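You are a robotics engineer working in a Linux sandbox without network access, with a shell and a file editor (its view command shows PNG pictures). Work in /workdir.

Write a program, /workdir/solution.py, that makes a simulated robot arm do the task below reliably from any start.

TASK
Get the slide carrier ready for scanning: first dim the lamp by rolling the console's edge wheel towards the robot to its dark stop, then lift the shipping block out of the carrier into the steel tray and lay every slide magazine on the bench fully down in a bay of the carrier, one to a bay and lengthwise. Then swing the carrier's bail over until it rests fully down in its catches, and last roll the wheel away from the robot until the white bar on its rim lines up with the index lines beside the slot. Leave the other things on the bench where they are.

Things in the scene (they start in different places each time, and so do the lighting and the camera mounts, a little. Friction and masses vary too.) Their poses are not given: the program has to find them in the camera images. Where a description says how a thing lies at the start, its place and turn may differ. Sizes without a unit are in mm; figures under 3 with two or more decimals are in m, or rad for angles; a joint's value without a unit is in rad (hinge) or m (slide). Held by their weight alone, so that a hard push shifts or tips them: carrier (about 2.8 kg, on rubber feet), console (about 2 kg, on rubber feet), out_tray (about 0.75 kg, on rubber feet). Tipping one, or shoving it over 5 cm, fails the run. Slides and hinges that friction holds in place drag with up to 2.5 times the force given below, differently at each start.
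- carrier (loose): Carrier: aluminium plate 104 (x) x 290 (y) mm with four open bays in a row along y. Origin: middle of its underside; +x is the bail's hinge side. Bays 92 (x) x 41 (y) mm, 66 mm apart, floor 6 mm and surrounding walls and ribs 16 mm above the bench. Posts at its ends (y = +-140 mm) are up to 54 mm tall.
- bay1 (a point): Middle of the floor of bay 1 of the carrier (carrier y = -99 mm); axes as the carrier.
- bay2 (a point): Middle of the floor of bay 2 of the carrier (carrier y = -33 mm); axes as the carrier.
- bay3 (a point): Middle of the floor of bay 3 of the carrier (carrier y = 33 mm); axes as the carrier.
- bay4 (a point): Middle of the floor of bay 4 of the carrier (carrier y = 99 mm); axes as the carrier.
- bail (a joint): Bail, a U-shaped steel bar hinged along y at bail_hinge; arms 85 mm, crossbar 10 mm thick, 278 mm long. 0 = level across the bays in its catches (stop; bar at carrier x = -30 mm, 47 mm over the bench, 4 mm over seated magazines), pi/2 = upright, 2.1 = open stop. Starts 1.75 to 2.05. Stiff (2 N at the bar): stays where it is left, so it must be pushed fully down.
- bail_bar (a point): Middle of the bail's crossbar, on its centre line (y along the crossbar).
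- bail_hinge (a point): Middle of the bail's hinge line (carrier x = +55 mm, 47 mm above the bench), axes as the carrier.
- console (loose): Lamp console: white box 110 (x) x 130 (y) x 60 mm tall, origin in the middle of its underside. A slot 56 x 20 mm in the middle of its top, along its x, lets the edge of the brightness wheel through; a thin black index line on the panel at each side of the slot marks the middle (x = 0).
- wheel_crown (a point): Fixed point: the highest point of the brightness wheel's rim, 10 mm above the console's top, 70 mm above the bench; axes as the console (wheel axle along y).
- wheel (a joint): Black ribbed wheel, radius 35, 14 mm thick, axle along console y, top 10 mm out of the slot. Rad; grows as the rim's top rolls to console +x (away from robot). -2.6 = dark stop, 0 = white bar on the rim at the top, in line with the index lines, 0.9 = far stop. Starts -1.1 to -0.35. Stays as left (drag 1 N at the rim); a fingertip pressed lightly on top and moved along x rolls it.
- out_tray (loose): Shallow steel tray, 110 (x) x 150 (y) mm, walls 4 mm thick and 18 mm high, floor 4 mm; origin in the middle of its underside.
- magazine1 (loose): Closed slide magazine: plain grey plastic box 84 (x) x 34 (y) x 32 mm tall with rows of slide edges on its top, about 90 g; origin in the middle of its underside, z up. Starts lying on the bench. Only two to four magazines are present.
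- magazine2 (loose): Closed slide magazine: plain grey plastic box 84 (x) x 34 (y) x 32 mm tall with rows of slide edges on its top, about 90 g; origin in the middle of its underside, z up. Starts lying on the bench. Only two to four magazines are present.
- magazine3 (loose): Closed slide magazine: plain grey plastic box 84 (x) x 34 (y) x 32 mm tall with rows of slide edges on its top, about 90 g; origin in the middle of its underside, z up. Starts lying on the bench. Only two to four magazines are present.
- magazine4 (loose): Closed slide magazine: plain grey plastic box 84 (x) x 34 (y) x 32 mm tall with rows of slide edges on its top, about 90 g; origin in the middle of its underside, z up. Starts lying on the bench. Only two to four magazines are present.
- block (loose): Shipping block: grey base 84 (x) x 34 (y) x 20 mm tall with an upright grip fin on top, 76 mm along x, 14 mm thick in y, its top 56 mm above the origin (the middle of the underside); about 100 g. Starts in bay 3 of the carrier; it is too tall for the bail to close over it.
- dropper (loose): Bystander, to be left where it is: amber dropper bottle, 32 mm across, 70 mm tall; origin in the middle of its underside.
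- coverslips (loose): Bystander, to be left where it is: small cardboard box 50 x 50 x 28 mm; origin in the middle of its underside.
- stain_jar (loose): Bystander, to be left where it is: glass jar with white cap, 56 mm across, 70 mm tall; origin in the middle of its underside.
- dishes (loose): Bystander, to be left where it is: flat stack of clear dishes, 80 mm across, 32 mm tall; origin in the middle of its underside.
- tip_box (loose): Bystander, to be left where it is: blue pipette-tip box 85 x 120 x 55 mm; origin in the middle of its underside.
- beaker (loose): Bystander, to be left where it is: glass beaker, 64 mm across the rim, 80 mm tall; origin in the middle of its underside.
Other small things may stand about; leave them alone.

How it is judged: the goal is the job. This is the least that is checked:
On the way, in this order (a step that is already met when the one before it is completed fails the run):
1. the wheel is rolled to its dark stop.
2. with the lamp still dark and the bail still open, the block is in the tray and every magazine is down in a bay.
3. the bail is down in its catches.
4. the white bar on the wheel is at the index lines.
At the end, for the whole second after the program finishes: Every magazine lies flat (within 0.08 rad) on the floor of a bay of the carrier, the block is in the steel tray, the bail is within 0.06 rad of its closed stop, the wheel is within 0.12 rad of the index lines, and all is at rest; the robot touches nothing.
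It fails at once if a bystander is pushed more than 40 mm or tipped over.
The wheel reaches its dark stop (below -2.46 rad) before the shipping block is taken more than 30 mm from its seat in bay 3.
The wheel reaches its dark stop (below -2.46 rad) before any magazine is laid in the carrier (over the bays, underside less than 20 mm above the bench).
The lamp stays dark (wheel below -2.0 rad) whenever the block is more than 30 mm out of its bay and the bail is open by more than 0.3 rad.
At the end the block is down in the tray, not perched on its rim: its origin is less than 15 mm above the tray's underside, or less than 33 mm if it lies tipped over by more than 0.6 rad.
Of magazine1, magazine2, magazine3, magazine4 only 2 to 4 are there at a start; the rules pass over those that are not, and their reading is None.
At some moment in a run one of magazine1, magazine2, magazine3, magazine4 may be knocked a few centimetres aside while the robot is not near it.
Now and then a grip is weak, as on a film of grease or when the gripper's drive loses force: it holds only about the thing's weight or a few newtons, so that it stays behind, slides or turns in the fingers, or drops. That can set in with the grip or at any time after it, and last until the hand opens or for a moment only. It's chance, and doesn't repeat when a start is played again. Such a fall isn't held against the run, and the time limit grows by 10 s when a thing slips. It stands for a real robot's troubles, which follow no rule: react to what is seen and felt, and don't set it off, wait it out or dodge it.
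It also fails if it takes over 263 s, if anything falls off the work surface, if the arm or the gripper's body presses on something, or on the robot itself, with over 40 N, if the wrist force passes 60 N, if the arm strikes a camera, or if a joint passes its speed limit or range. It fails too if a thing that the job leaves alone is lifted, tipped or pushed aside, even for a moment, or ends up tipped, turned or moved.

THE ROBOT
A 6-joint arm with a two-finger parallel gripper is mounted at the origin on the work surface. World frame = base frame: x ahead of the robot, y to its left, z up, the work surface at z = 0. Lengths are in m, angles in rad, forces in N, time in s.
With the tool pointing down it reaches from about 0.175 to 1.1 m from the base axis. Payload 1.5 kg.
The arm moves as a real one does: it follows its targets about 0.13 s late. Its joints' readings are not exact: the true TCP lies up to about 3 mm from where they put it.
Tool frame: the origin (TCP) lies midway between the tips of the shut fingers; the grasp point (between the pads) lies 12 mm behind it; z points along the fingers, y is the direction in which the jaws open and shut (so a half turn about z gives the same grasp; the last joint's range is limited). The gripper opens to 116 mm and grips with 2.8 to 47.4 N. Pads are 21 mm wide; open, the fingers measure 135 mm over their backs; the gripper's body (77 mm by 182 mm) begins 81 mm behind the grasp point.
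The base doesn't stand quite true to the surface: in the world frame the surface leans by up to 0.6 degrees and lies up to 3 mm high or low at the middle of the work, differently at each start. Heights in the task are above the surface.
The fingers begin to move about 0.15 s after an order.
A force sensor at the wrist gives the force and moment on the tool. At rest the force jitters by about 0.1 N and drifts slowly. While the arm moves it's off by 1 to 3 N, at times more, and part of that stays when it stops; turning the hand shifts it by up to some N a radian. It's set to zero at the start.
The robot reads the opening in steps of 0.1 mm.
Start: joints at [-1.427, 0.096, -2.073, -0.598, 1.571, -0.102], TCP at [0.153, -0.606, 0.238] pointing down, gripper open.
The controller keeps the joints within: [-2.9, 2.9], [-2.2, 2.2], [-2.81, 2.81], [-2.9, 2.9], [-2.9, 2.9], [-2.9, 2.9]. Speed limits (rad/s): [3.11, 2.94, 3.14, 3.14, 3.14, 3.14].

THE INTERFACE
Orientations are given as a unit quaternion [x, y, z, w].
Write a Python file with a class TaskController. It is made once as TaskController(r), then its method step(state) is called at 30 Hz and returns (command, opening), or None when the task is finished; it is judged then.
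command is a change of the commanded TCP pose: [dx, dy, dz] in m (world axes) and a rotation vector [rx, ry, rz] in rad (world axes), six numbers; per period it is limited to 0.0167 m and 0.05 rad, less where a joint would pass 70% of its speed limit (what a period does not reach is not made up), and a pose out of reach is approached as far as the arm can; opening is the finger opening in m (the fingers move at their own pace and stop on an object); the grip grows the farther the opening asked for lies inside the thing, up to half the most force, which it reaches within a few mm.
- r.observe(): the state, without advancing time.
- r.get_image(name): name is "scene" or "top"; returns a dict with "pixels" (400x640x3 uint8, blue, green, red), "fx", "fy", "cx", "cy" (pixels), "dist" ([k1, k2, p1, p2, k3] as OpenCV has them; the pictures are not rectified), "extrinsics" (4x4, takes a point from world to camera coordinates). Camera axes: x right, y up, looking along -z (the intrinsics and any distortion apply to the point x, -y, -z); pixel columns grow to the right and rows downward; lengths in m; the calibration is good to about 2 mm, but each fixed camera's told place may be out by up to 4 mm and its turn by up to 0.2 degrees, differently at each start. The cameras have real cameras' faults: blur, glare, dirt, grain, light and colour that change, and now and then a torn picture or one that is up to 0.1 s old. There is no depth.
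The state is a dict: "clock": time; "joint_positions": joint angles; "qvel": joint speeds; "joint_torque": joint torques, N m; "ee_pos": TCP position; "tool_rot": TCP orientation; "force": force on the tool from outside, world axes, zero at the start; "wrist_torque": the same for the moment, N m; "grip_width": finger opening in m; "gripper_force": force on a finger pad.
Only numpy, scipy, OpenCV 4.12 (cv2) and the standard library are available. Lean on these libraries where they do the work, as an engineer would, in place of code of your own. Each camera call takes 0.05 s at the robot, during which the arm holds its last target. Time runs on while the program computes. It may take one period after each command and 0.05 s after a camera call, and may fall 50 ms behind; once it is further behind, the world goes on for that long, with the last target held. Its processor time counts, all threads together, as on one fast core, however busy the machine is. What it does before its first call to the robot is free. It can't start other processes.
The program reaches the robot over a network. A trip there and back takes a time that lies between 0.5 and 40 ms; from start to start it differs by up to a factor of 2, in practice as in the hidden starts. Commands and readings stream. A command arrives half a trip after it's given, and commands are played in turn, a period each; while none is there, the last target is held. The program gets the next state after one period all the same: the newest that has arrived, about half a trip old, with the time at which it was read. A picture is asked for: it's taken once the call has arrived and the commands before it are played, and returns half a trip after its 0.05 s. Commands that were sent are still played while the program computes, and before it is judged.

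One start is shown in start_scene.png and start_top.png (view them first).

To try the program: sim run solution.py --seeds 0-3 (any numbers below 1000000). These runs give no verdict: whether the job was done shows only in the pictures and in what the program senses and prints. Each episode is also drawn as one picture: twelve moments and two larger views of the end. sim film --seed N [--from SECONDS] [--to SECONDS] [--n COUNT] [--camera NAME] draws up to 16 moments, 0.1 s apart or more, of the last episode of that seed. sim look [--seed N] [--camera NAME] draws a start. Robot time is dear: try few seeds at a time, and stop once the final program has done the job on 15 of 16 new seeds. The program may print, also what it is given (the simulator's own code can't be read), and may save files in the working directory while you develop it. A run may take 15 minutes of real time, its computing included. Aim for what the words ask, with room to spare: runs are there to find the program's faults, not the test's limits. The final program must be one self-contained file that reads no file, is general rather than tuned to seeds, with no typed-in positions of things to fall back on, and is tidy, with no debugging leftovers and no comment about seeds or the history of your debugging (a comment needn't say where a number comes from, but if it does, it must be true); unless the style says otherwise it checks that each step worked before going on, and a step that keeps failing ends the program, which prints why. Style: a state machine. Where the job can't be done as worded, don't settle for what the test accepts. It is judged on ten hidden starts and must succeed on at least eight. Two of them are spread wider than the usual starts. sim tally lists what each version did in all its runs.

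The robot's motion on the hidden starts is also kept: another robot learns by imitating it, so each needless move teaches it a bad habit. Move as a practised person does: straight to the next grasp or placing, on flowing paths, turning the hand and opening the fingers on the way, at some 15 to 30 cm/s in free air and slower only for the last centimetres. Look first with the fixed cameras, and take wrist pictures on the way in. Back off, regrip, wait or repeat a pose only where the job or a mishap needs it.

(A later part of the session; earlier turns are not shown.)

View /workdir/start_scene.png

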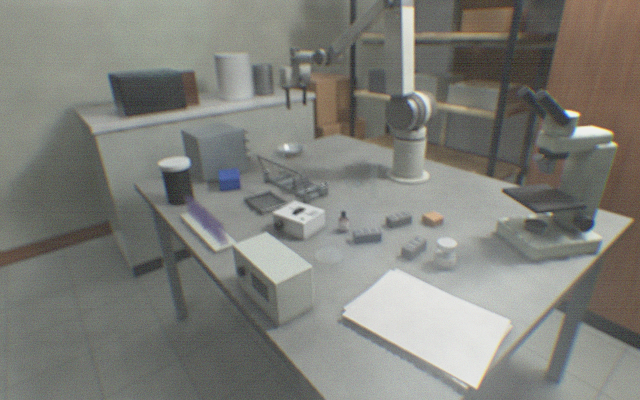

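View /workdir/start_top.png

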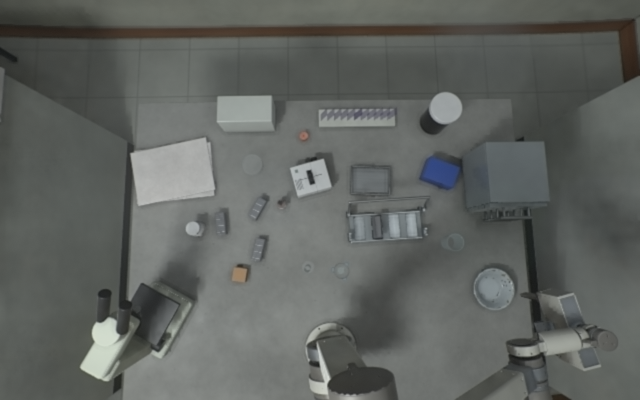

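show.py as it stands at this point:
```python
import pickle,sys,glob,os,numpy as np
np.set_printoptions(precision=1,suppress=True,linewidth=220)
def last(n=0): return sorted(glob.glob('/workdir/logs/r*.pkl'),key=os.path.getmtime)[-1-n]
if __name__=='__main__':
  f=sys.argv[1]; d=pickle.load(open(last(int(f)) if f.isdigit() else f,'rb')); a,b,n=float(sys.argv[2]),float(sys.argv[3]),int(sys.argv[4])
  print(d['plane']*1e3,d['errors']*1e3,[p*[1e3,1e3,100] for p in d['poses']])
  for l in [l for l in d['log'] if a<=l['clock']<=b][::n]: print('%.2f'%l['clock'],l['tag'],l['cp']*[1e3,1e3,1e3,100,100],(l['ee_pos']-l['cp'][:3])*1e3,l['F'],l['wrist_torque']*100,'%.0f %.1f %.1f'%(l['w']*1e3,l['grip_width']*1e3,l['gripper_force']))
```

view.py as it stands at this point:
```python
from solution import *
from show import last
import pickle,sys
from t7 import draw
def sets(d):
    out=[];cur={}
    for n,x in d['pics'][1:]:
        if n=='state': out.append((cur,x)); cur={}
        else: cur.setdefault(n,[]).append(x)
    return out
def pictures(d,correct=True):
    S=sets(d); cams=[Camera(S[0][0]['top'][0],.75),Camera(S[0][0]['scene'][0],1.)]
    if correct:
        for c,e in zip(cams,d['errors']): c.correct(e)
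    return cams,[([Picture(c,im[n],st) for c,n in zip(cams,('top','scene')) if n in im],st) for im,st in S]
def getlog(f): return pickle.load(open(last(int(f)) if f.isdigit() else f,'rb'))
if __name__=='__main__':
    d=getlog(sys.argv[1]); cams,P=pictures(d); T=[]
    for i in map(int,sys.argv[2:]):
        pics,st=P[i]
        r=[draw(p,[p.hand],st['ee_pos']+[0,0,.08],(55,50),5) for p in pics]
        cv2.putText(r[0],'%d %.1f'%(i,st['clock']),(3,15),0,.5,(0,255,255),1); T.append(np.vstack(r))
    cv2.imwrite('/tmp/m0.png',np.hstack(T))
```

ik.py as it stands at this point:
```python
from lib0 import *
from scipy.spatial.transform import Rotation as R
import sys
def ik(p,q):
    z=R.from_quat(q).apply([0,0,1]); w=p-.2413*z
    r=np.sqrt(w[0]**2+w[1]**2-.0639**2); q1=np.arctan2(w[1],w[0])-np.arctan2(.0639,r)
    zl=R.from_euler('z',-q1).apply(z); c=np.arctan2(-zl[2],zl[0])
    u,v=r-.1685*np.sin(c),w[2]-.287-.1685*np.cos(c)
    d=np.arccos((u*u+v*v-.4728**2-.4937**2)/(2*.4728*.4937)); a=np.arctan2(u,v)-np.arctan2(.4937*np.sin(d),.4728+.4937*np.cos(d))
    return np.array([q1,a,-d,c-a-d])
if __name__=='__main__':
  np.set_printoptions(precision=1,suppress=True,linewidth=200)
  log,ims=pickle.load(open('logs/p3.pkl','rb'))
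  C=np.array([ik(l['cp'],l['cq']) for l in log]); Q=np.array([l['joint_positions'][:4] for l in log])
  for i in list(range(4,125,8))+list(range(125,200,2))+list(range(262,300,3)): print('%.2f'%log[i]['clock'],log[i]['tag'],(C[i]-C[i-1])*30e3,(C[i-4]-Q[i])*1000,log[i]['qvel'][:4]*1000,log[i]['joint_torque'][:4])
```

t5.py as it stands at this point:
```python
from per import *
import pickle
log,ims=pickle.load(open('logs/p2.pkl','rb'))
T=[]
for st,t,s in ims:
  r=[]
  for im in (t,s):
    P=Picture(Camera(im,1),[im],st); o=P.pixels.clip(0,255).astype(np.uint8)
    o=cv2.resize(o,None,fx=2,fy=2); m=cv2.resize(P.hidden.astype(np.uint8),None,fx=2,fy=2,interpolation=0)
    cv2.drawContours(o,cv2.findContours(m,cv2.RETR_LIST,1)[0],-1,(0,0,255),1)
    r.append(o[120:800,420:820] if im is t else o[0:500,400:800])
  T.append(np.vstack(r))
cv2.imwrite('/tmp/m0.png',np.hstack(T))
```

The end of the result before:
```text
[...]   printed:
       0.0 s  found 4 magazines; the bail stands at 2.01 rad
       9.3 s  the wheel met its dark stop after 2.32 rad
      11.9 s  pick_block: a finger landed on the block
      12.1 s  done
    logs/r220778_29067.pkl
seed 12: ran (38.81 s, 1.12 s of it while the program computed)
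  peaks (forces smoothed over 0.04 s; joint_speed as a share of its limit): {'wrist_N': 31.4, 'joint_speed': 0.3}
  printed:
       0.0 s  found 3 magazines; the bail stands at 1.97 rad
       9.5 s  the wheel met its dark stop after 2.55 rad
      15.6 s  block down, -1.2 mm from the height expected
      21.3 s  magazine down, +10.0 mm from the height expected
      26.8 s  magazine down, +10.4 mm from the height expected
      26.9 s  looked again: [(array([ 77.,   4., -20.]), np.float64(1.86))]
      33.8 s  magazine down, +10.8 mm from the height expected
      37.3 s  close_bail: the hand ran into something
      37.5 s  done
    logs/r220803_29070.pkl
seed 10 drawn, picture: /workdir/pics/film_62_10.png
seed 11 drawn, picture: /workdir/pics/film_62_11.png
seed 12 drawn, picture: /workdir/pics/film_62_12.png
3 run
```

```bash
cd /workdir; cat > hs.py <<'E'
from show import *
import sys
for f in sys.argv[1:]:
  d=pickle.load(open(f,'rb')); print(f,d['plane']*1e3,d['errors']*1e3,[p*[1e3,1e3,100] for p in d['poses']])
  for h in d['hs']: print('  ',h[0],h[1]*1e3,h[2],h[3])
  print(np.array(d['touches'])*1e3)
E
python3 hs.py logs/r220806* logs/r220778* logs/r220803*; python3 show.py logs/r220778* 11.2 12.2 2;  python3 show.py logs/r220803* 18.2 21.8 3; python3 show.py logs/r220806* 35.9 41 3;
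```

```bash
cd /workdir; cat > view2.py <<'E'
from view import *
d=getlog(sys.argv[1]); cams,P=pictures(d); T=[]
b=Bench(cams); b.plane=d['plane']; things=[Thing(b,m,p) for m,p in zip([CONSOLE,CARRIER,TRAY]+[MAGAZINE]*9,d['poses'])]
for i in map(int,sys.argv[2:]):
    pics,st=P[i]
    r=[draw(p,[p.hand,things[1].boxes()[[0,1,2,3,13,14,15,16]]]+[t.boxes() for t in things[3:]],things[1].at(0,30,40),(70,45),5) for p in pics]
    cv2.putText(r[0],'%d %.1f'%(i,st['clock']),(3,15),0,.5,(0,255,255),1); T.append(np.vstack(r))
cv2.imwrite('/tmp/m0.png',np.hstack(T))
E
python3 view2.py logs/r220803* 0 2 6; cp /tmp/m0.png /tmp/m1.png; python3 view2.py logs/r220778* 0 1
```

View /tmp/m1.png

View /tmp/m0.png

```text
logs/r220806_29066.pkl [-2.3  4.9  2.9] [[-0.   0.6 -1.4  0.1  1.1 -2.3]
 [ 0.7  0.2 -2.3 -0.2 -1.2 -1.2]] [array([641.6,  84.7, -26.5]), array([ 421.2, -214.7,   -8.9]), array([ 616.6, -143.1,   12.4]), array([468.9,  84. ,  38.2]), array([490.9, 329. , -44.6]), array([594.4, 275. ,  20. ])]
   0 [626.4  85.1 223.5] [-0.   0.6] [0.3 0.3]
   1 [626.4  85.1 223.5] [-0.1  0.3] [0.2 0.2]
   0 [ 423.3 -181.9  195.6] [ 0.1 -0.1] [0.3 0.4]
   1 [ 423.3 -181.9  195.6] [-0.2 -0. ] [0.3 0.3]
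   0 [467.8  83.8 167.3] [-0.1 -0.1] [0.2 0.3]
   1 [467.8  83.8 167.3] [-0.2 -0.1] [0.2 0.2]
   0 [634.5 264.  169.5] [-0.1  0.3] [0.3 0.3]
   1 [634.5 264.  169.5] [0.1 0.3] [0.2 0.2]
   0 [491.1 328.9 168.6] [0.1 0.4] [0.4 0.4]
   1 [491.1 328.9 168.6] [-0. -0.] [0.3 0.3]
[[638.7  82.6  -0.4]
 [638.9  81.9  -0.5]]
logs/r220778_29067.pkl [-4.1  3.9 -2.7] [[ 3.1  0.9  0.3 -0.9  2.4  0. ]
 [ 0.1  0.6 -1.5 -0.8 -0.4  0.1]] [array([660.5, 105.1,   0.4]), array([ 427.1, -216. ,  -11.6]), array([ 629.1, -225.4,    8.9]), array([381.1, 183.5,  53.5]), array([492.8,  91.2, -26.3]), array([515.4, 271.6, -50.9]), array([506.5, 388.3,  18.2])]
   0 [654.6 102.2 223.2] [ 0.  -0.1] [0.3 0.3]
   1 [654.6 102.2 223.2] [0.  0.1] [0.3 0.2]
[[656.3 102.7  -3.9]
 [660.5 102.7  -3.9]]
logs/r220803_29070.pkl [-0.9  7.3 -4.1] [[-0.9 -1.   1.1  0.8  0.  -1.3]
 [ 0.2 -0.9 -0.1 -0.8 -1.6 -1. ]] [array([656.2, 120.1,   1.5]), array([449.8, -96.8,  -8.2]), array([ 666.7, -162. ,   -1.9]), array([428.6, 262.6,  21. ]), array([525.9, 139.6,  56.2]), array([413. , 410.7,  69.3])]
   0 [644.9 121.4 224.1] [-0.4  0.1] [0.3 0.3]
   1 [644.9 121.4 224.1] [-0.2  0.5] [0.3 0.3]
   0 [453.3 -62.6 197.1] [0.6 1.6] [0.4 0.3]
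   1 [453.3 -62.6 197.1] [-0.1  0.3] [0.3 0.3]
   0 [524.6 139.4 167.3] [-0.1 -0.1] [0.3 0.3]
   1 [524.6 139.4 167.3] [-0.5 -0.8] [0.4 0.4]
   0 [429.  262.4 167.3] [ 0.2 -0. ] [0.2 0.2]
   1 [429.  262.4 167.3] [ 0.  -0.3] [0.3 0.3]
   0 [489.8 413.6 167.6] [0.1 0.2] [0.3 0.3]
   1 [489.8 413.6 167.6] [0.2 0.1] [0.2 0.2]
[[657.8 123.2   0.2]
 [656.9 122.5   0.3]]
[-4.1  3.9 -2.7] [[ 3.1  0.9  0.3 -0.9  2.4  0. ]
 [ 0.1  0.6 -1.5 -0.8 -0.4  0.1]] [array([660.5, 105.1,   0.4]), array([ 427.1, -216. ,  -11.6]), array([ 629.1, -225.4,    8.9]), array([381.1, 183.5,  53.5]), array([492.8,  91.2, -26.3]), array([515.4, 271.6, -50.9]), array([506.5, 388.3,  18.2])]
11.21 pick_block/travel [ 435.1 -106.8   87.9  -11.4    0. ] [ 5.8 44.9  3.2] [-0.2 -0.3  0.4] [0.9 3.5 0.1] 40 40.0 0.0
11.28 pick_block/travel [ 434.1 -125.5   87.9  -11.6    0. ] [ 3.9 45.3  3.1] [ 0.7 -0.6 -0.2] [ 0.2 -1.8  0.9] 40 40.0 0.0
11.34 pick_block/travel [ 433.1 -143.2   86.9  -11.6    0. ] [ 1.5 45.1  3.9] [ 0.2 -0.1  0.7] [2.2 0.4 0.5] 40 40.0 0.0
11.41 pick_block/travel [ 432.3 -157.4   84.1  -11.6    0. ] [ 0.3 41.1  6.5] [-0.6 -0.   0.2] [-0.6  1.2  0.1] 40 40.0 0.0
11.47 pick_block/travel [ 431.7 -168.1   79.8  -11.6    0. ] [-0.2 33.9 10.2] [-0.2  0.1 -0. ] [-0.8  1.7  0.9] 40 40.0 0.0
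11.54 pick_block/travel [ 431.3 -175.4   74.4  -11.6    0. ] [ 0.1 25.2 14.1] [ 0.  -0.7 -0. ] [-3.3 -0.2  1. ] 40 40.0 0.0
11.61 pick_block/travel [ 431.1 -179.8   68.7  -11.6    0. ] [ 0.  17.  16.6] [ 0.5 -0.9  0. ] [-4.2 -1.1 -0.4] 40 40.0 0.0
11.68 pick_block/travel [ 431.  -182.    63.5  -11.6    0. ] [-0.2 10.2 17. ] [ 0.7 -1.  -0.2] [-4.8 -0.4  0.9] 40 40.0 0.0
11.74 pick_block/travel [ 430.9 -183.    59.   -11.6    0. ] [-0.6  5.5 15.4] [ 1.2 -0.8 -0.2] [-3.3 -0.3  0.3] 40 40.0 0.0
11.81 pick_block/travel [ 430.9 -183.2   55.4  -11.6    0. ] [-0.9  2.6 13. ] [ 0.7 -0.7  0.3] [-1.  -0.7  0.5] 40 40.0 0.0
11.88 pick_block/travel [ 430.9 -183.3   52.1  -11.6    0. ] [-0.9  1.3 10.7] [ 0.2 -0.6  0.2] [ 0.1 -0.4  0. ] 40 40.0 0.0
11.94 recover/wait [ 430.9 -183.3   57.8  -11.6    0. ] [-0.2  0.2  1. ] [-7.4  4.2 31.2] [ 10.7 165.3 -20.4] 40 40.0 15.8
12.01 recover/wait [ 430.9 -183.3   57.8  -11.6    0. ] [ 3.7 -2.4  0.7] [-8.1  4.8 40. ] [-10.1 189.7 -28.6] 40 40.0 20.0
12.07 recover/wait [ 430.9 -183.3   57.8  -11.6    0. ] [ 4.1 -2.9  1. ] [-1.9 -1.6 17. ] [-78.4  56.6 -11.5] 40 40.0 8.4
12.14  [ 430.9 -183.3   57.8  -11.6    0. ] [ 3.2 -2.1  1.2] [ 1.5 -0.6  4.7] [-22.9 -23.4   2.1] 40 40.0 2.1
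[-0.9  7.3 -4.1] [[-0.9 -1.   1.1  0.8  0.  -1.3]
 [ 0.2 -0.9 -0.1 -0.8 -1.6 -1. ]] [array([656.2, 120.1,   1.5]), array([449.8, -96.8,  -8.2]), array([ 666.7, -162. ,   -1.9]), array([428.6, 262.6,  21. ]), array([525.9, 139.6,  56.2]), array([413. , 410.7,  69.3])]
18.21 pick_magazine/travel [526.4 140.2  59.   56.2   0. ] [ 2.1 -3.8 38.9] [0.4 0.3 0.2] [ 3.6 -1.2 -1.2] 54 53.9 0.0
18.31 pick_magazine/travel [526.4 140.2  46.3  56.2   0. ] [ 0.7 -3.9 27.9] [ 0.6  0.5 -1.2] [ 1.3  0.2 -0.2] 54 53.9 0.0
18.41 pick_magazine/travel [526.4 140.2  37.3  56.2   0. ] [ 0.1 -4.  19.8] [ 0.3 -0.  -0.2] [ 4.  -0.8  1.3] 54 53.9 0.0
18.51 pick_magazine/travel [526.4 140.2  31.   56.2   0. ] [ 0.4 -3.9 15. ] [ 0.3  0.1 -1. ] [ 2.5 -0.2  0.5] 54 53.9 0.0
18.61 pick_magazine/travel [526.4 140.2  26.   56.2   0. ] [ 0.8 -3.5 11.9] [ 0.  -0.7  0. ] [ 1.5 -1.1 -1. ] 54 53.9 0.0
18.71 pick_magazine/travel [526.4 140.2  21.   56.2   0. ] [ 0.2 -2.4 10.2] [0.7 0.2 0.1] [4.1 1.2 0.6] 54 53.9 0.0
18.81 pick_magazine/travel [526.4 140.2  16.   56.2   0. ] [-0.4 -1.5  9.4] [0.2 0.1 0.1] [ 3.3  0.2 -0.6] 54 53.9 0.0
18.91 pick_magazine/travel [526.4 140.2  14.   56.2   0. ] [-1.1 -1.   5.8] [-0.1 -0.  -0.1] [ 3.3 -0.7 -0.9] 54 53.9 0.0
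19.01 pick_magazine/travel [526.4 140.2  14.   56.2   0. ] [-2.1 -0.8  0.8] [ 0.3  0.1 -0.4] [ 3.8  0.7 -0.8] 54 53.9 0.0
19.11 pick_magazine/grip/wait [526.4 140.2  14.   56.2   0. ] [-2.5 -0.8 -0.7] [ 0.  -0.1 -0.1] [ 2.7 -1.1 -0.2] 25 53.9 0.0
19.21 pick_magazine/grip [526.4 140.2  14.   56.2   0. ] [-2.3 -0.7 -0.5] [ 0.3  0.1 -0.1] [ 2.8  0.6 -0.2] 25 53.5 0.0
19.41 pick_magazine/grip/fingers_still [526.4 140.2  14.   56.2   0. ] [-1.9 -0.8 -0.4] [ 0.2  0.1 -0.9] [ 0.2 -0.7 -0.5] 25 33.9 23.7
19.51 place_magazine/travel [526.4 140.2  18.5  56.2   0. ] [-1.  -0.7 -4.4] [ 0.2  0.1 -1. ] [ 0.5 -0.1 -0.4] 25 33.9 23.7
19.61 place_magazine/travel [526.4 140.2  30.7  56.2   0. ] [ -0.4  -0.6 -15.9] [-0.   0.2 -1.7] [2.3 0.2 0.2] 25 33.9 23.7
19.71 place_magazine/travel [526.4 140.2  50.9  56.2   0. ] [ -0.7  -0.6 -29.8] [-0.3 -0.4 -2. ] [ 2.3  2.1 -0.5] 25 33.9 23.7
19.81 place_magazine/travel [523.3 138.6  76.2  53.6   0. ] [  3.3   1.1 -39.1] [ 0.2 -0.6 -1.9] [ 3.7 -1.5  0.4] 25 33.9 23.7
19.91 place_magazine/travel [514.8 134.1  95.   47.2   0. ] [ 12.4   5.7 -34. ] [ 0.5 -0.2 -1.3] [ 1.7 -1.2 -0.3] 25 33.9 23.7
20.01 place_magazine/travel [501.  126.9 104.4  39.5   0. ] [ 25.4  12.7 -16.3] [1.3 0.9 0.1] [ 6.  -7.4 -0.2] 25 33.9 23.7
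20.11 place_magazine/travel [482.5 116.3 105.6  29.    0. ] [35.3 19.5  0.4] [-0.4  0.5  1. ] [ 5.  -3.6  1.1] 25 33.9 23.7
20.21 place_magazine/travel [466.9  98.8 105.5  16.8   0. ] [35.1 28.7  6.8] [ 0.8 -0.   0.9] [ 5.7 -2.5 -0.6] 25 33.9 23.7
20.31 place_magazine/travel [458.2  74.7 105.5   4.7   0. ] [24.4 39.   5.8] [-1.   0.8  0.3] [8.8 4.5 0.2] 25 33.9 23.7
20.41 place_magazine/travel [456.3  48.5 105.5  -4.5   0. ] [11.4 45.   4.1] [-1.1  0.4 -0.8] [6.4 9.2 0.8] 25 33.9 23.7
20.51 place_magazine/travel [456.2  27.7 100.5  -8.    0. ] [ 4.9 40.3  8.7] [-0.1  0.5  0.2] [-0.   4.5 -0.6] 25 33.9 23.7
20.61 place_magazine/travel [456.1  12.8  87.8  -8.2   0. ] [ 4.6 30.6 20.5] [-0.4 -1.1 -0.6] [-2.1  5.3 -0.4] 25 33.9 23.7
20.71 place_magazine/travel [456.1   4.9  69.3  -8.2   0. ] [ 7.5 19.2 34.7] [-0.2 -0.9  0.4] [-6.5 -1.5 -0.4] 25 33.9 23.7
20.81 place_magazine/travel [456.1   2.6  53.7  -8.2   0. ] [ 8.4  8.7 36.1] [ 0.  -1.  -0.4] [-4.4 -1.2  1.1] 25 33.9 23.7
20.91 place_magazine/travel [456.1   2.4  42.6  -8.2   0. ] [ 7.1  3.2 27.9] [-0.2  0.5 -1.1] [-1.9  0.1 -0.6] 25 33.9 23.7
21.01 place_magazine/travel [456.1   2.4  34.7  -8.2   0. ] [ 5.7  1.9 19.9] [ 0.3  0.5 -0.9] [ 0.8  0.3 -0.9] 25 33.9 23.7
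21.11 place_magazine/travel [456.1   2.4  29.1  -8.2   0. ] [ 5.5  1.9 15.1] [-0.3  0.3 -0.3] [ 1.5 -0.1 -0.3] 25 33.9 23.7
21.21 place_magazine/travel [456.1   2.4  25.2  -8.2   0. ] [ 5.4  1.7 11.9] [-0.2  0.2 -0.4] [ 3.  -1.5 -0.4] 25 33.9 23.7
21.31 place_magazine/travel [456.1   2.4  22.4  -8.2   0. ] [3.6 1.1 8.6] [-0.3  0.3 -0.4] [1.1 0.7 0.3] 25 33.9 23.7
21.41 place_magazine/release/wait [456.1   2.4  28.8  -8.2   0. ] [ 3.9  0.1 -0.4] [-13.8  -1.6  33.1] [ 11.2 271.2 -12.5] 48 34.2 24.0
21.62 place_magazine/release/fingers_still [456.1   2.4  28.8  -8.2   0. ] [ 2.3 -0.   0.9] [ 0.1 -0.2  0.5] [ 1.3 -1.5 -1. ] 48 44.6 0.0
21.72 place_magazine/release/fingers_still [456.1   2.4  28.8  -8.2   0. ] [ 1.3 -0.2  0.7] [-0.2 -0.1  0.6] [ 1.7  0.  -0.2] 48 47.5 0.0
[-2.3  4.9  2.9] [[-0.   0.6 -1.4  0.1  1.1 -2.3]
 [ 0.7  0.2 -2.3 -0.2 -1.2 -1.2]] [array([641.6,  84.7, -26.5]), array([ 421.2, -214.7,   -8.9]), array([ 616.6, -143.1,   12.4]), array([468.9,  84. ,  38.2]), array([490.9, 329. , -44.6]), array([594.4, 275. ,  20. ])]
35.91 place_magazine/travel [ 418.6 -247.6   49.1   -8.9    0. ] [ 5.9 -2.4 32.5] [ 0.4  0.3 -1.2] [2.4 1.2 0.3] 25 33.9 23.7
36.01 place_magazine/travel [ 418.6 -247.6   39.    -8.9    0. ] [ 4.9 -1.6 22.9] [-0.1  0.3 -0.7] [2.4 1.4 0.6] 25 33.9 23.7
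36.11 place_magazine/travel [ 418.6 -247.6   31.8   -8.9    0. ] [ 5.1 -1.7 17.1] [0.3 0.4 0.3] [1.1 0.5 0.2] 25 33.9 23.7
36.21 place_magazine/travel [ 418.6 -247.6   26.8   -8.9    0. ] [ 5.3 -1.9 13.4] [-0.3  0.4 -0. ] [-2.2  2.8  2.1] 25 33.9 23.7
36.31 place_magazine/travel [ 418.6 -247.6   23.2   -8.9    0. ] [ 4.5 -1.5 10.2] [-0.   0.2  0.2] [ 2.3 -1.6  0.3] 25 33.9 23.7
36.41 place_magazine/release/wait [ 418.6 -247.6   27.3   -8.9    0. ] [ 3.  -1.2  1. ] [-2.5  1.2  9.8] [23.9 14.9  3.6] 48 33.9 23.7
36.51 place_magazine/release [ 418.6 -247.6   27.3   -8.9    0. ] [ 2.8 -1.8 -0.9] [-1.8  1.7  6.7] [33.8  7.2  7.4] 48 33.9 23.7
36.61 place_magazine/release/fingers_still [ 418.6 -247.6   27.3   -8.9    0. ] [ 2.  -1.3 -0.3] [0.  0.2 1. ] [ 1.9 -0.4 -0.4] 48 36.7 0.0
36.71 place_magazine/release/fingers_still [ 418.6 -247.6   27.3   -8.9    0. ] [ 1.  -0.7  0.2] [-0.   0.3  0.8] [ 1.4 -0.3  2.2] 48 45.9 0.0
36.81 close_bail/travel [ 418.6 -247.6   28.    -8.9    0. ] [ 0.5 -0.6 -0.3] [0.  0.2 0.9] [2.2 1.  1.7] 48 47.7 0.0
36.91 close_bail/travel [ 418.6 -247.6   34.8   -8.9    0. ] [ 0.2 -0.5 -6.9] [-0.2  0.1  0.6] [ 0.5 -1.7  1.3] 48 48.0 0.0
37.01 close_bail/travel [ 418.6 -247.6   49.4   -8.9    0. ] [ -0.6  -0.  -19.2] [ 0.1 -0.1 -0.2] [ 1.3 -0.5  0.7] 48 48.0 0.0
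37.11 close_bail/travel [ 418.6 -247.6   71.8   -8.9    0. ] [ -1.2   0.4 -32.2] [ 0.2 -0.1  0.2] [ 1.1 -1.5  1.5] 48 48.0 0.0
37.21 close_bail/travel [ 418.6 -247.6   99.2   -8.9    0. ] [ -1.6   0.6 -42.3] [0.3 0.3 0. ] [ 1.3 -2.9 -0.1] 48 48.0 0.0
37.31 close_bail/travel [ 418.8 -247.6  123.9   -8.9    0. ] [ -3.8   2.2 -43.9] [-0.7  0.5  1.1] [ 0.4 -1.7  1. ] 0 48.0 0.0
37.41 close_bail/travel [ 424.3 -246.4  140.1   -8.9    0. ] [-10.6   2.1 -34.5] [-0.1  0.8  1.7] [4.6 0.6 0.3] 0 47.5 0.0
37.51 close_bail/travel [ 437.1 -243.5  148.4   -8.9    0. ] [-21.   -2.5 -19.7] [ 0.1 -0.2  2.3] [0.5 3.  1.7] 0 37.9 0.0
37.61 close_bail/travel [ 458.5 -238.7  149.8   -8.9    0. ] [-34.5  -7.5  -6.8] [-0.6 -0.2  0.7] [-0.3  3.7 -0. ] 0 25.3 0.0
37.71 close_bail/travel [ 485.1 -232.7  149.9   -8.9    0. ] [-44.2 -10.7   0.5] [0.4 0.2 1.2] [-1.6  4.6  0.4] 0 12.2 0.0
37.81 close_bail/travel [ 507.  -227.8  148.7   -8.9    0. ] [-42.2 -10.6   3.4] [-1.1 -0.   0. ] [ 3.3 -0.3  0.6] 0 1.9 0.0
37.91 close_bail/travel [ 519.7 -224.9  141.1   -8.9    0. ] [-30.1  -7.8  10.2] [0.2 0.2 0.4] [ 4.3 -6.   0.1] 0 0.4 0.0
38.01 close_bail/travel [ 524.1 -223.9  127.3   -8.9    0. ] [-16.3  -4.2  19.6] [ 0.8  0.7 -0.4] [ 5.8 -6.7  1.1] 0 0.4 0.0
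38.11 close_bail/travel [ 524.1 -223.9  117.8   -8.9    0. ] [-6.3 -1.9 19.4] [ 0.4 -0.2  0.9] [ 1.7 -8.1  1.9] 0 0.4 0.0
38.21 close_bail/travel [ 523.4 -223.8  116.    -8.9    0. ] [-2.8 -1.6  8.9] [-0.2 -0.1 -0.6] [ 0.9 -2.6  1.2] 0 0.4 0.0
38.31 close_bail/travel [ 516.8 -223.2  118.    -8.9    0. ] [ 5.3 -2.7  0.3] [ 0.   0.2 -0.9] [ 1.6 -1.8  0.7] 0 0.4 0.0
38.41 close_bail/travel [ 505.2 -222.2  120.4   -8.9    0. ] [16.4 -3.4 -2.4] [ 0.7 -0.4  0.4] [-1.  -8.2  1.6] 0 0.4 0.0
38.51 close_bail/travel [ 493.4 -221.2  120.8   -8.9    0. ] [20.5 -1.  -1.9] [-0.   0.8  0.1] [ 1.9 -4.7  1.4] 0 0.4 0.0
38.61 close_bail/travel [ 481.6 -220.1  119.5   -8.9    0. ] [21.  -0.6  2.3] [ 4.  -2.   0.4] [-42.7 -81.9   2.9] 0 0.4 2.0
38.71 close_bail/travel [ 470.1 -219.1  116.7   -8.9    0. ] [20.7 -1.1  6.3] [4.4 0.7 5. ] [ 20.2 -85.3   1. ] 0 0.4 2.1
38.81 close_bail/travel [ 459.  -218.1  112.3   -8.9    0. ] [19.5 -1.6  8.8] [ 3.1 -0.   4.6] [  3.  -70.6   0.6] 0 0.4 1.8
38.91 close_bail/travel [ 448.7 -217.2  106.4   -8.9    0. ] [17.5 -1.6 10.1] [2.7 0.2 3.1] [ -3.7 -59.    1.2] 0 0.4 1.5
39.01 close_bail/travel [ 439.2 -216.3   99.3   -8.9    0. ] [15.4 -1.5 11.4] [2.1 0.1 3.1] [ -3.1 -51.7   1.4] 0 0.4 1.3
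39.11 close_bail/travel [ 432.3 -215.7   92.7   -8.9    0. ] [12.1 -1.3 11.6] [ 2.1 -0.1  2.4] [  5.  -46.6  -0.7] 0 0.4 1.2
39.21 close_bail/travel [ 431.5 -215.6   94.5   -8.9    0. ] [ 4.7 -0.8  4.3] [1.8 0.6 2.4] [ 13.  -41.1   0.6] 0 0.4 1.1
39.31 close_bail/travel [ 433.4 -215.8  104.8   -8.9    0. ] [ -2.8   0.1 -10.4] [ 2.4 -1.8 -1.5] [-44.6 -71.8   2.1] 0 0.4 2.0
39.41 close_bail/travel [ 429.3 -215.4  113.4   -8.9    0. ] [  0.    0.4 -17.8] [ 8.5 -4.9 -9.5] [-107.7 -185.1    1.5] 0 0.4 4.5
39.51 close_bail/travel [ 420.  -214.6  113.    -8.9    0. ] [  7.2   1.2 -10.2] [  8.7  -0.5 -10.3] [ -13.9 -202.8   -5.3] 0 0.4 4.5
39.61 close_bail/travel [ 417.1 -214.4  106.6   -8.9    0. ] [ 9.5 -1.7  6.4] [ 0.5 -0.1  1.3] [ 0.7 -9.  -0.3] 0 0.4 0.0
39.71 close_bail/travel [ 409.7 -213.7   97.5   -8.9    0. ] [10.2 -1.7 14.1] [ 0.7 -1.3  0.9] [-28.3 -30.8   2.5] 0 0.4 1.1
39.81 close_bail/travel [ 402.8 -213.1   87.8   -8.9    0. ] [11.5 -2.  17.5] [-7.3  4.  11.4] [ 92.5 173.7   1. ] 0 0.4 5.6
39.91 close_bail/travel [ 397.2 -212.6   77.3   -8.9    0. ] [ 9.3 -1.6 18. ] [-2.3 -0.1  4.2] [-11.7  35.1   2.1] 0 0.4 2.2
40.01 close_bail/travel [ 393.5 -212.2   67.9   -8.9    0. ] [ 6.9 -1.5 17.4] [2.3 0.5 2.1] [  9.7 -48.8   0.5] 0 0.4 1.0
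40.11 close_bail/travel [ 391.5 -212.1   61.1   -8.9    0. ] [ 3.9 -1.2 14. ] [ 1.9 -1.   2.2] [ -8.5 -47.3   2.4] 0 0.4 1.1
40.21 close_bail/travel [ 390.5 -212.    56.2   -8.9    0. ] [ 1.7 -0.9 10.1] [ 1.6 -0.5  1.9] [ -8.5 -47.7   1.3] 0 0.4 1.1
40.31 close_bail/travel [ 389.9 -211.9   52.7   -8.9    0. ] [ 0.8 -0.8  7.3] [2.5 0.3 2. ] [  3.2 -54.3   1. ] 0 0.4 1.1
40.41 close_bail/travel [ 389.6 -211.9   50.2   -8.9    0. ] [ 0.5 -0.7  5.5] [ 1.8 -0.2  2.2] [ -5.5 -49.9   1.3] 0 0.4 1.2
40.51 close_bail/travel [ 389.5 -211.9   48.5   -8.9    0. ] [ 0.4 -0.7  4.3] [0.2 1.  8.5] [ 15.3 -20.6   0.7] 0 0.4 4.5
40.61 recover/wait [ 389.5 -211.9   51.3   -8.9    0. ] [ 0.9 -1.1  0.5] [-21.1  16.3  52.2] [353.6 450.8   3.1] 0 0.4 26.3
40.71 recover/wait [ 389.5 -211.9   51.3   -8.9    0. ] [ 0.8 -1.   0.6] [-17.   13.5  43.1] [290.6 364.    2. ] 0 0.4 21.6
```

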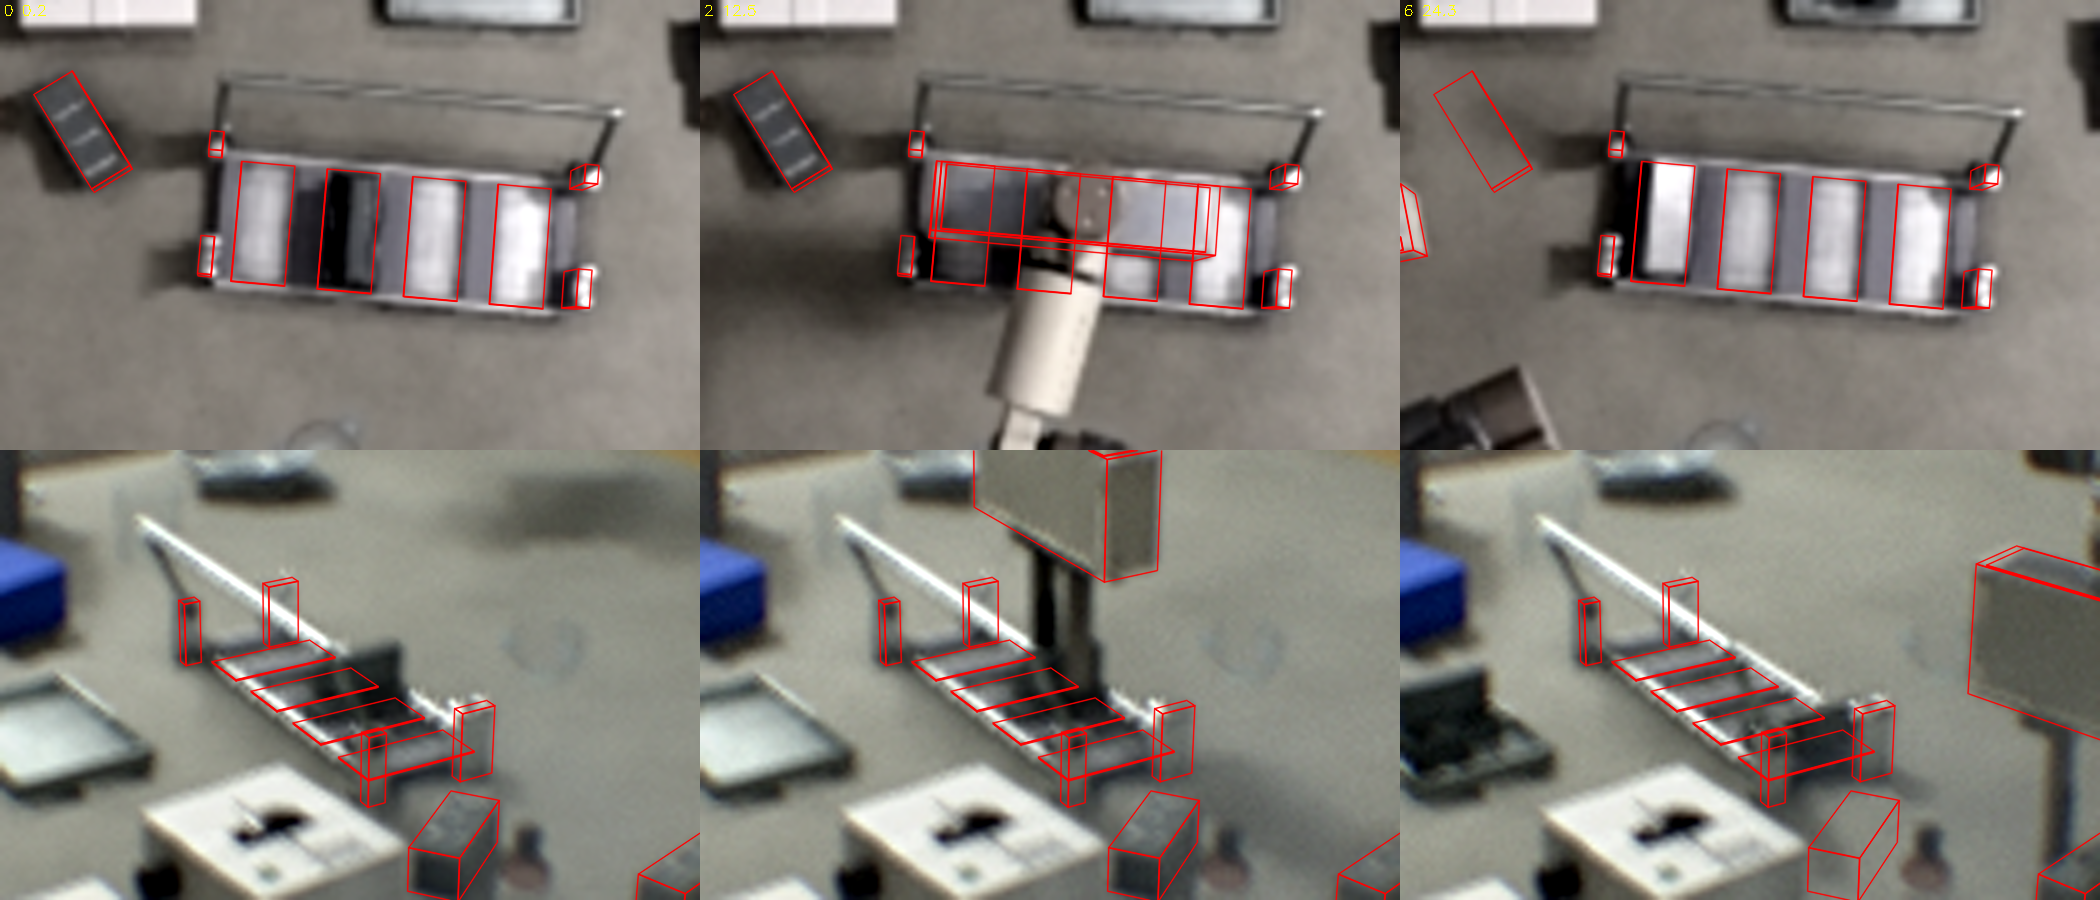

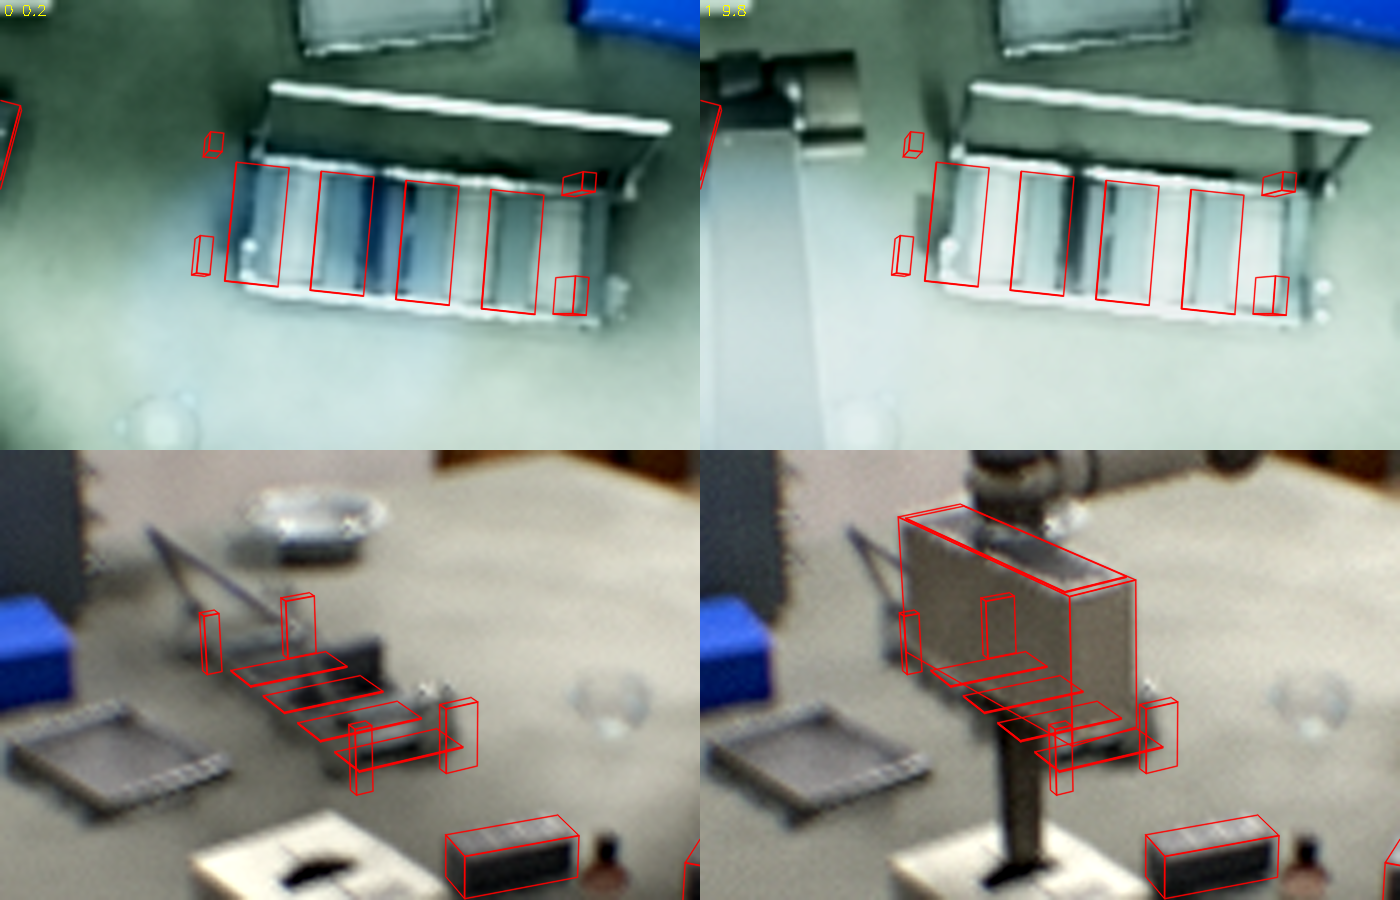

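```bash
cd /workdir; cat > srv.py <<'E'
from ik import *
import glob
np.set_printoptions(precision=1,suppress=True,linewidth=200)
def joints(f):
    log=pickle.load(open(f,'rb'))['log']
    C=np.array([ik(l['cp'][:3],R.from_euler('ZYX',[l['cp'][3],l['cp'][4],np.pi]).as_quat()) for l in log]); Q=np.array([l['joint_positions'][:4] for l in log])
    return log,C,Q
if __name__=='__main__':
  log,C,Q=joints(glob.glob('logs/r220803*')[0])
  for i,l in enumerate(log):
    if 17.6<l['clock']<21.5 and i%2==0: print('%.2f'%l['clock'],(C[i-4]-C[i-5])*30e3,(C[i-5]-Q[i])*1000,l['qvel'][:4]*1000,l['joint_torque'][:4])
E
python3 srv.py
```

```text
17.64 [ 448.  -166.3 -198.4  -32.2] [ 6.2  4.6  1.1 -8.1] [ 447.2 -170.5 -202.1  -30.3] [ 14.  -33.4   6.6  -4.1]
17.71 [ 458.8 -151.7 -179.4  -27.7] [ 6.3  4.5  1.1 -7.9] [ 451.6 -149.1 -183.1  -41.1] [ 12.3 -28.9   6.7  -4.2]
17.77 [ 421.6  -70.9 -160.4  -89.5] [ 7.4  3.3  1.  -5.7] [ 423.1  -89.6 -165.2 -100.8] [  7.7 -18.6   6.6  -4.4]
17.84 [ 344.    45.3 -144.2 -189.6] [ 7.6  3.2  0.9 -3.7] [ 368.5    8.7 -151.7 -191.4] [ 6.  -7.3  5.8 -4.4]
17.91 [ 291.2  167.9 -144.  -311.9] [ 7.6  6.4  1.1 -2.3] [ 304.6   78.5 -142.1 -310.2] [ 4.8 22.9  5.7 -4.6]
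17.98 [ 208.7  277.3 -130.8 -408.1] [ 8.   9.6  0.6 -1.3] [ 233.   230.2 -133.  -405. ] [ 3.3 26.5  5.2 -4.4]
18.04 [ 140.   391.1 -120.8 -511.9] [ 7.9 10.1  0.6 -0.6] [ 157.4  370.7 -125.2 -502.3] [ 3.1 25.4  5.1 -4.6]
18.11 [  74.5  528.9 -109.2 -638.1] [8.1 9.2 0.6 0.6] [  86.1  503.7 -110.7 -612.8] [ 2.9 24.4  5.3 -4.6]
18.18 [   6.2  633.6  -81.1 -714.7] [ 8.2  9.4  0.4 -0.5] [  27.4  599.2  -89.  -664.4] [ 5.3 12.2  5.6 -4.4]
18.24 [   0.   574.3  -47.7 -622. ] [ 7.7 11.2  0.6 -5.2] [  -1.   595.4  -60.2 -596.6] [ 8.4 -8.2  5.8 -4.2]
18.31 [   0.   466.5  -23.4 -489.9] [ 7.7 10.5  1.1 -7.9] [  -1.1  511.6  -34.8 -494.4] [  7.8 -19.6   5.5  -4.3]
18.38 [   0.   376.    -9.4 -385.4] [ 7.7  9.3  1.4 -8.7] [  -1.6  409.2  -12.6 -405.8] [  7.6 -21.4   4.8  -4.3]
18.44 [   0.   301.7   -1.7 -303.4] [ 7.7  8.9  1.4 -8.7] [   0.7  318.9   -1.6 -325. ] [  7.5 -19.4   3.9  -4.2]
18.51 [   0.   241.3    2.3 -239.1] [ 7.7  9.   1.4 -7.9] [   0.1  257.1    1.2 -285.1] [ 10.5 -14.5   3.8  -4.3]
18.57 [   0.   192.9    4.1 -188.8] [ 7.5  8.4  1.5 -5.4] [  11.7  216.5    0.2 -233.5] [ 11.6 -13.5   4.1  -4.1]
18.64 [   0.   153.4    4.7 -148.8] [ 6.3  7.2  1.8 -3.7] [  20.   183.     0.4 -180.1] [ 10.5 -13.3   4.6  -4.1]
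18.71 [   0.   136.1    5.2 -131. ] [ 4.9  5.6  2.1 -2. ] [  21.   159.9    0.6 -154.3] [  9.8 -11.2   5.3  -4.2]
18.77 [   0.   136.6    6.2 -130.4] [ 3.6  4.4  2.4 -0.7] [  17.3  150.8   -0.  -145.7] [ 9.5 -9.5  6.2 -4.2]
18.84 [   0.   137.     7.1 -129.9] [2.6 3.6 2.9 0.2] [  11.3  148.4   -0.7 -140.5] [ 9.4 -9.   7.4 -4.2]
18.91 [   0.   137.4    8.1 -129.3] [1.9 2.8 3.4 0.6] [   7.9  145.5    1.1 -132.9] [  9.5 -10.8   8.8  -4.2]
18.98 [  0.  104.1   6.8 -97.2] [ 1.5  3.1  3.9 -0.5] [  4.5 114.2  -0.  -88. ] [  9.7 -19.7  10.2  -4. ]
19.04 [0. 0. 0. 0.] [ 1.3  3.2  4.3 -2. ] [  2.8  50.8   0.1 -28.4] [  9.9 -22.1  11.3  -4.2]
19.11 [0. 0. 0. 0.] [ 1.2  1.6  4.3 -0.6] [  0.7   3.3  -1.1 -17.2] [  9.9 -16.7  12.5  -4.2]
19.18 [0. 0. 0. 0.] [1.1 1.6 4.3 0.2] [ 1.6 -0.6 -0.1 -7.5] [  9.8 -17.1  13.7  -4.1]
19.34 [0. 0. 0. 0.] [1.1 1.6 4.3 0.6] [-0.6  0.9 -1.  -1.4] [  9.7 -19.   16.7  -4.1]
19.41 [0. 0. 0. 0.] [1.  1.6 3.8 0.5] [ 2.1  0.5 10.6  7.2] [  9.7 -19.5  16.   -4.2]
19.48 [0. 0. 0. 0.] [1.1 1.6 2.9 0.5] [-0.9 -1.3 14.2 -1.4] [  9.6 -20.1  15.5  -4.2]
19.54 [0. 0. 0. 0.] [1.1 1.6 2.2 0.6] [ 0.8 -0.1  9.6  0.2] [  9.6 -35.8  15.2  -3.4]
19.61 [   0.  -111.5   -7.3  104.2] [1.1 0.7 1.9 2.3] [ -0.  -61.8   2.9  24.3] [  9.5 -66.5  14.9  -0.4]
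19.68 [   0.  -266.2  -14.9  251.3] [ 1.1 -0.2  1.3  1.1] [  -0.3 -225.2   -1.8  287.8] [  9.5 -77.6  13.6  -0.4]
19.74 [   0.  -408.1  -15.7  392.5] [ 1.1  0.5  0.3 -3.1] [  -1.2 -395.8    0.9  387.7] [  9.5 -74.   12.6  -0.7]
19.81 [   0.  -544.7   -7.   537.7] [ 1.1  1.9 -0.6 -4. ] [  -0.1 -531.5   -0.4  511.6] [  8.9 -71.9  12.3  -0.3]
19.88 [  -9.1 -691.7  -18.2  673.5] [ 1.1  3.2 -1.  -4. ] [   0.9 -656.4   -0.7  620.2] [  5.1 -66.7   8.9  -0.6]
19.94 [ -33.9 -717.7  -80.9  636.8] [ 0.   1.8 -3.   0.5] [   0.8 -710.8  -10.8  574.1] [ -3.5 -48.5   0.2  -0.9]
20.01 [ -61.5 -637.  -165.9  471.1] [-2.6  1.8 -6.   5.9] [ -13.1 -671.9 -109.6  448.8] [-13.9 -30.9  -4.3  -0.7]
20.07 [ -87.8 -538.1 -254.5  283.6] [-4.7  3.  -7.4  8.9] [ -60.7 -580.6 -227.2  301.3] [-15.  -23.4  -4.7  -0.8]
20.14 [-118.5 -464.2 -355.7  108.5] [-5.4  4.  -7.  10.3] [-105.2 -484.  -339.9  133.1] [-14.6 -22.3  -4.2  -1. ]
20.21 [-152.6 -384.2 -448.6  -64.5] [-5.2  4.2 -6.6 10.4] [-160.3 -415.8 -430.5    4.2] [-18.  -27.8  -2.3  -0.9]
20.27 [-271.9 -384.5 -452.1  -67.7] [-3.9  4.4 -7.6  5.5] [-251.1 -376.7 -457.9    0.6] [-21.9 -29.1   3.   -1.6]
20.34 [-389.2 -329.1 -372.3  -43.2] [-3.6  3.2 -7.6  1.3] [-365.9 -335.2 -406.7    2. ] [-24.  -25.1   7.7  -2.5]
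20.41 [-507.3 -257.2 -280.7  -23.4] [-3.5  2.6 -7.  -1.2] [-481.6 -271.  -309.3    2.6] [-24.  -19.2  10.1  -3.2]
20.48 [-597.7 -164.5 -173.5   -8.9] [-4.   2.1 -7.2 -2.5] [-557.6 -182.3 -194.    -1.7] [-17.7 -13.3  11.1  -3.5]
20.54 [-535.7  -51.8  -66.3  -14.5] [-6.2  1.5 -7.3 -2.8] [-549.5  -67.6  -98.1  -15.9] [-9.9 -5.4  8.8 -4.8]
20.61 [-459.7  119.3  -60.1 -179.4] [-6.3  1.5 -6.7  0.2] [-484.    28.6  -51.8 -184. ] [-5.2 20.5  6.  -5. ]
20.68 [-375.3  299.5  -61.9 -361.4] [-5.9  4.6 -7.4  3.9] [-395.   212.   -49.9 -358.7] [-4.  40.7  3.5 -4.7]
20.74 [-280.3  484.7  -61.8 -546.5] [-6.2  6.4 -8.3  5.7] [-298.8  422.7  -52.6 -511.4] [-2.5 41.2  2.8 -4.8]
20.81 [-181.1  647.5  -53.4 -700.9] [-6.3  6.9 -8.6  5.4] [-199.1  581.6  -54.8 -610.9] [-1.2 24.9  3.4 -4.6]
20.88 [ -75.8  589.9  -28.4 -618.3] [-6.5  9.4 -8.5 -0.5] [-104.1  609.6  -40.5 -578.5] [-2.1 -0.1  4.  -4.4]
20.94 [ -25.5  484.9  -11.3 -496.2] [-5.8  8.4 -8.  -3.8] [ -40.6  534.6  -21.5 -495.6] [ -4.7 -14.2   4.1  -4.5]
21.01 [  -3.5  391.1   -1.7 -392.9] [-5.7  7.  -7.5 -4.9] [  -7.3  428.3   -7.4 -410.8] [ -7.2 -17.2   3.4  -4.4]
21.07 [   0.   313.3    3.1 -310.2] [-5.7  6.5 -7.4 -5. ] [   0.8  333.4    0.1 -330.9] [ -7.9 -15.3   2.9  -4.4]
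21.14 [   0.   250.5    5.3 -245.2] [-5.7  6.5 -7.2 -4.7] [   0.9  261.6    1.2 -271.4] [ -9.9 -11.5   1.3  -4.4]
21.21 [   0.   199.     6.  -193.1] [-5.4  6.4 -6.5 -3.2] [ -10.7  216.5  -13.9 -228.2] [-11.   -9.7   0.1  -4.2]
21.27 [   0.   159.6    5.9 -153.7] [-4.3  5.8 -4.8 -2.2] [ -20.   178.1  -24.1 -171.7] [-10.   -9.6   0.8  -4.3]
21.34 [   0.   126.     5.3 -120.7] [-2.9  5.4 -3.   0.3] [ -20.2  134.5  -18.2 -238. ] [-9.  -6.7  0.6 -2.6]
21.41 [  0.  100.2   4.7 -95.5] [-1.7  6.6 -1.9  3.8] [-14.1  38.6  -6.6 -48.5] [ -7.6 -34.9   1.   -0.6]
```

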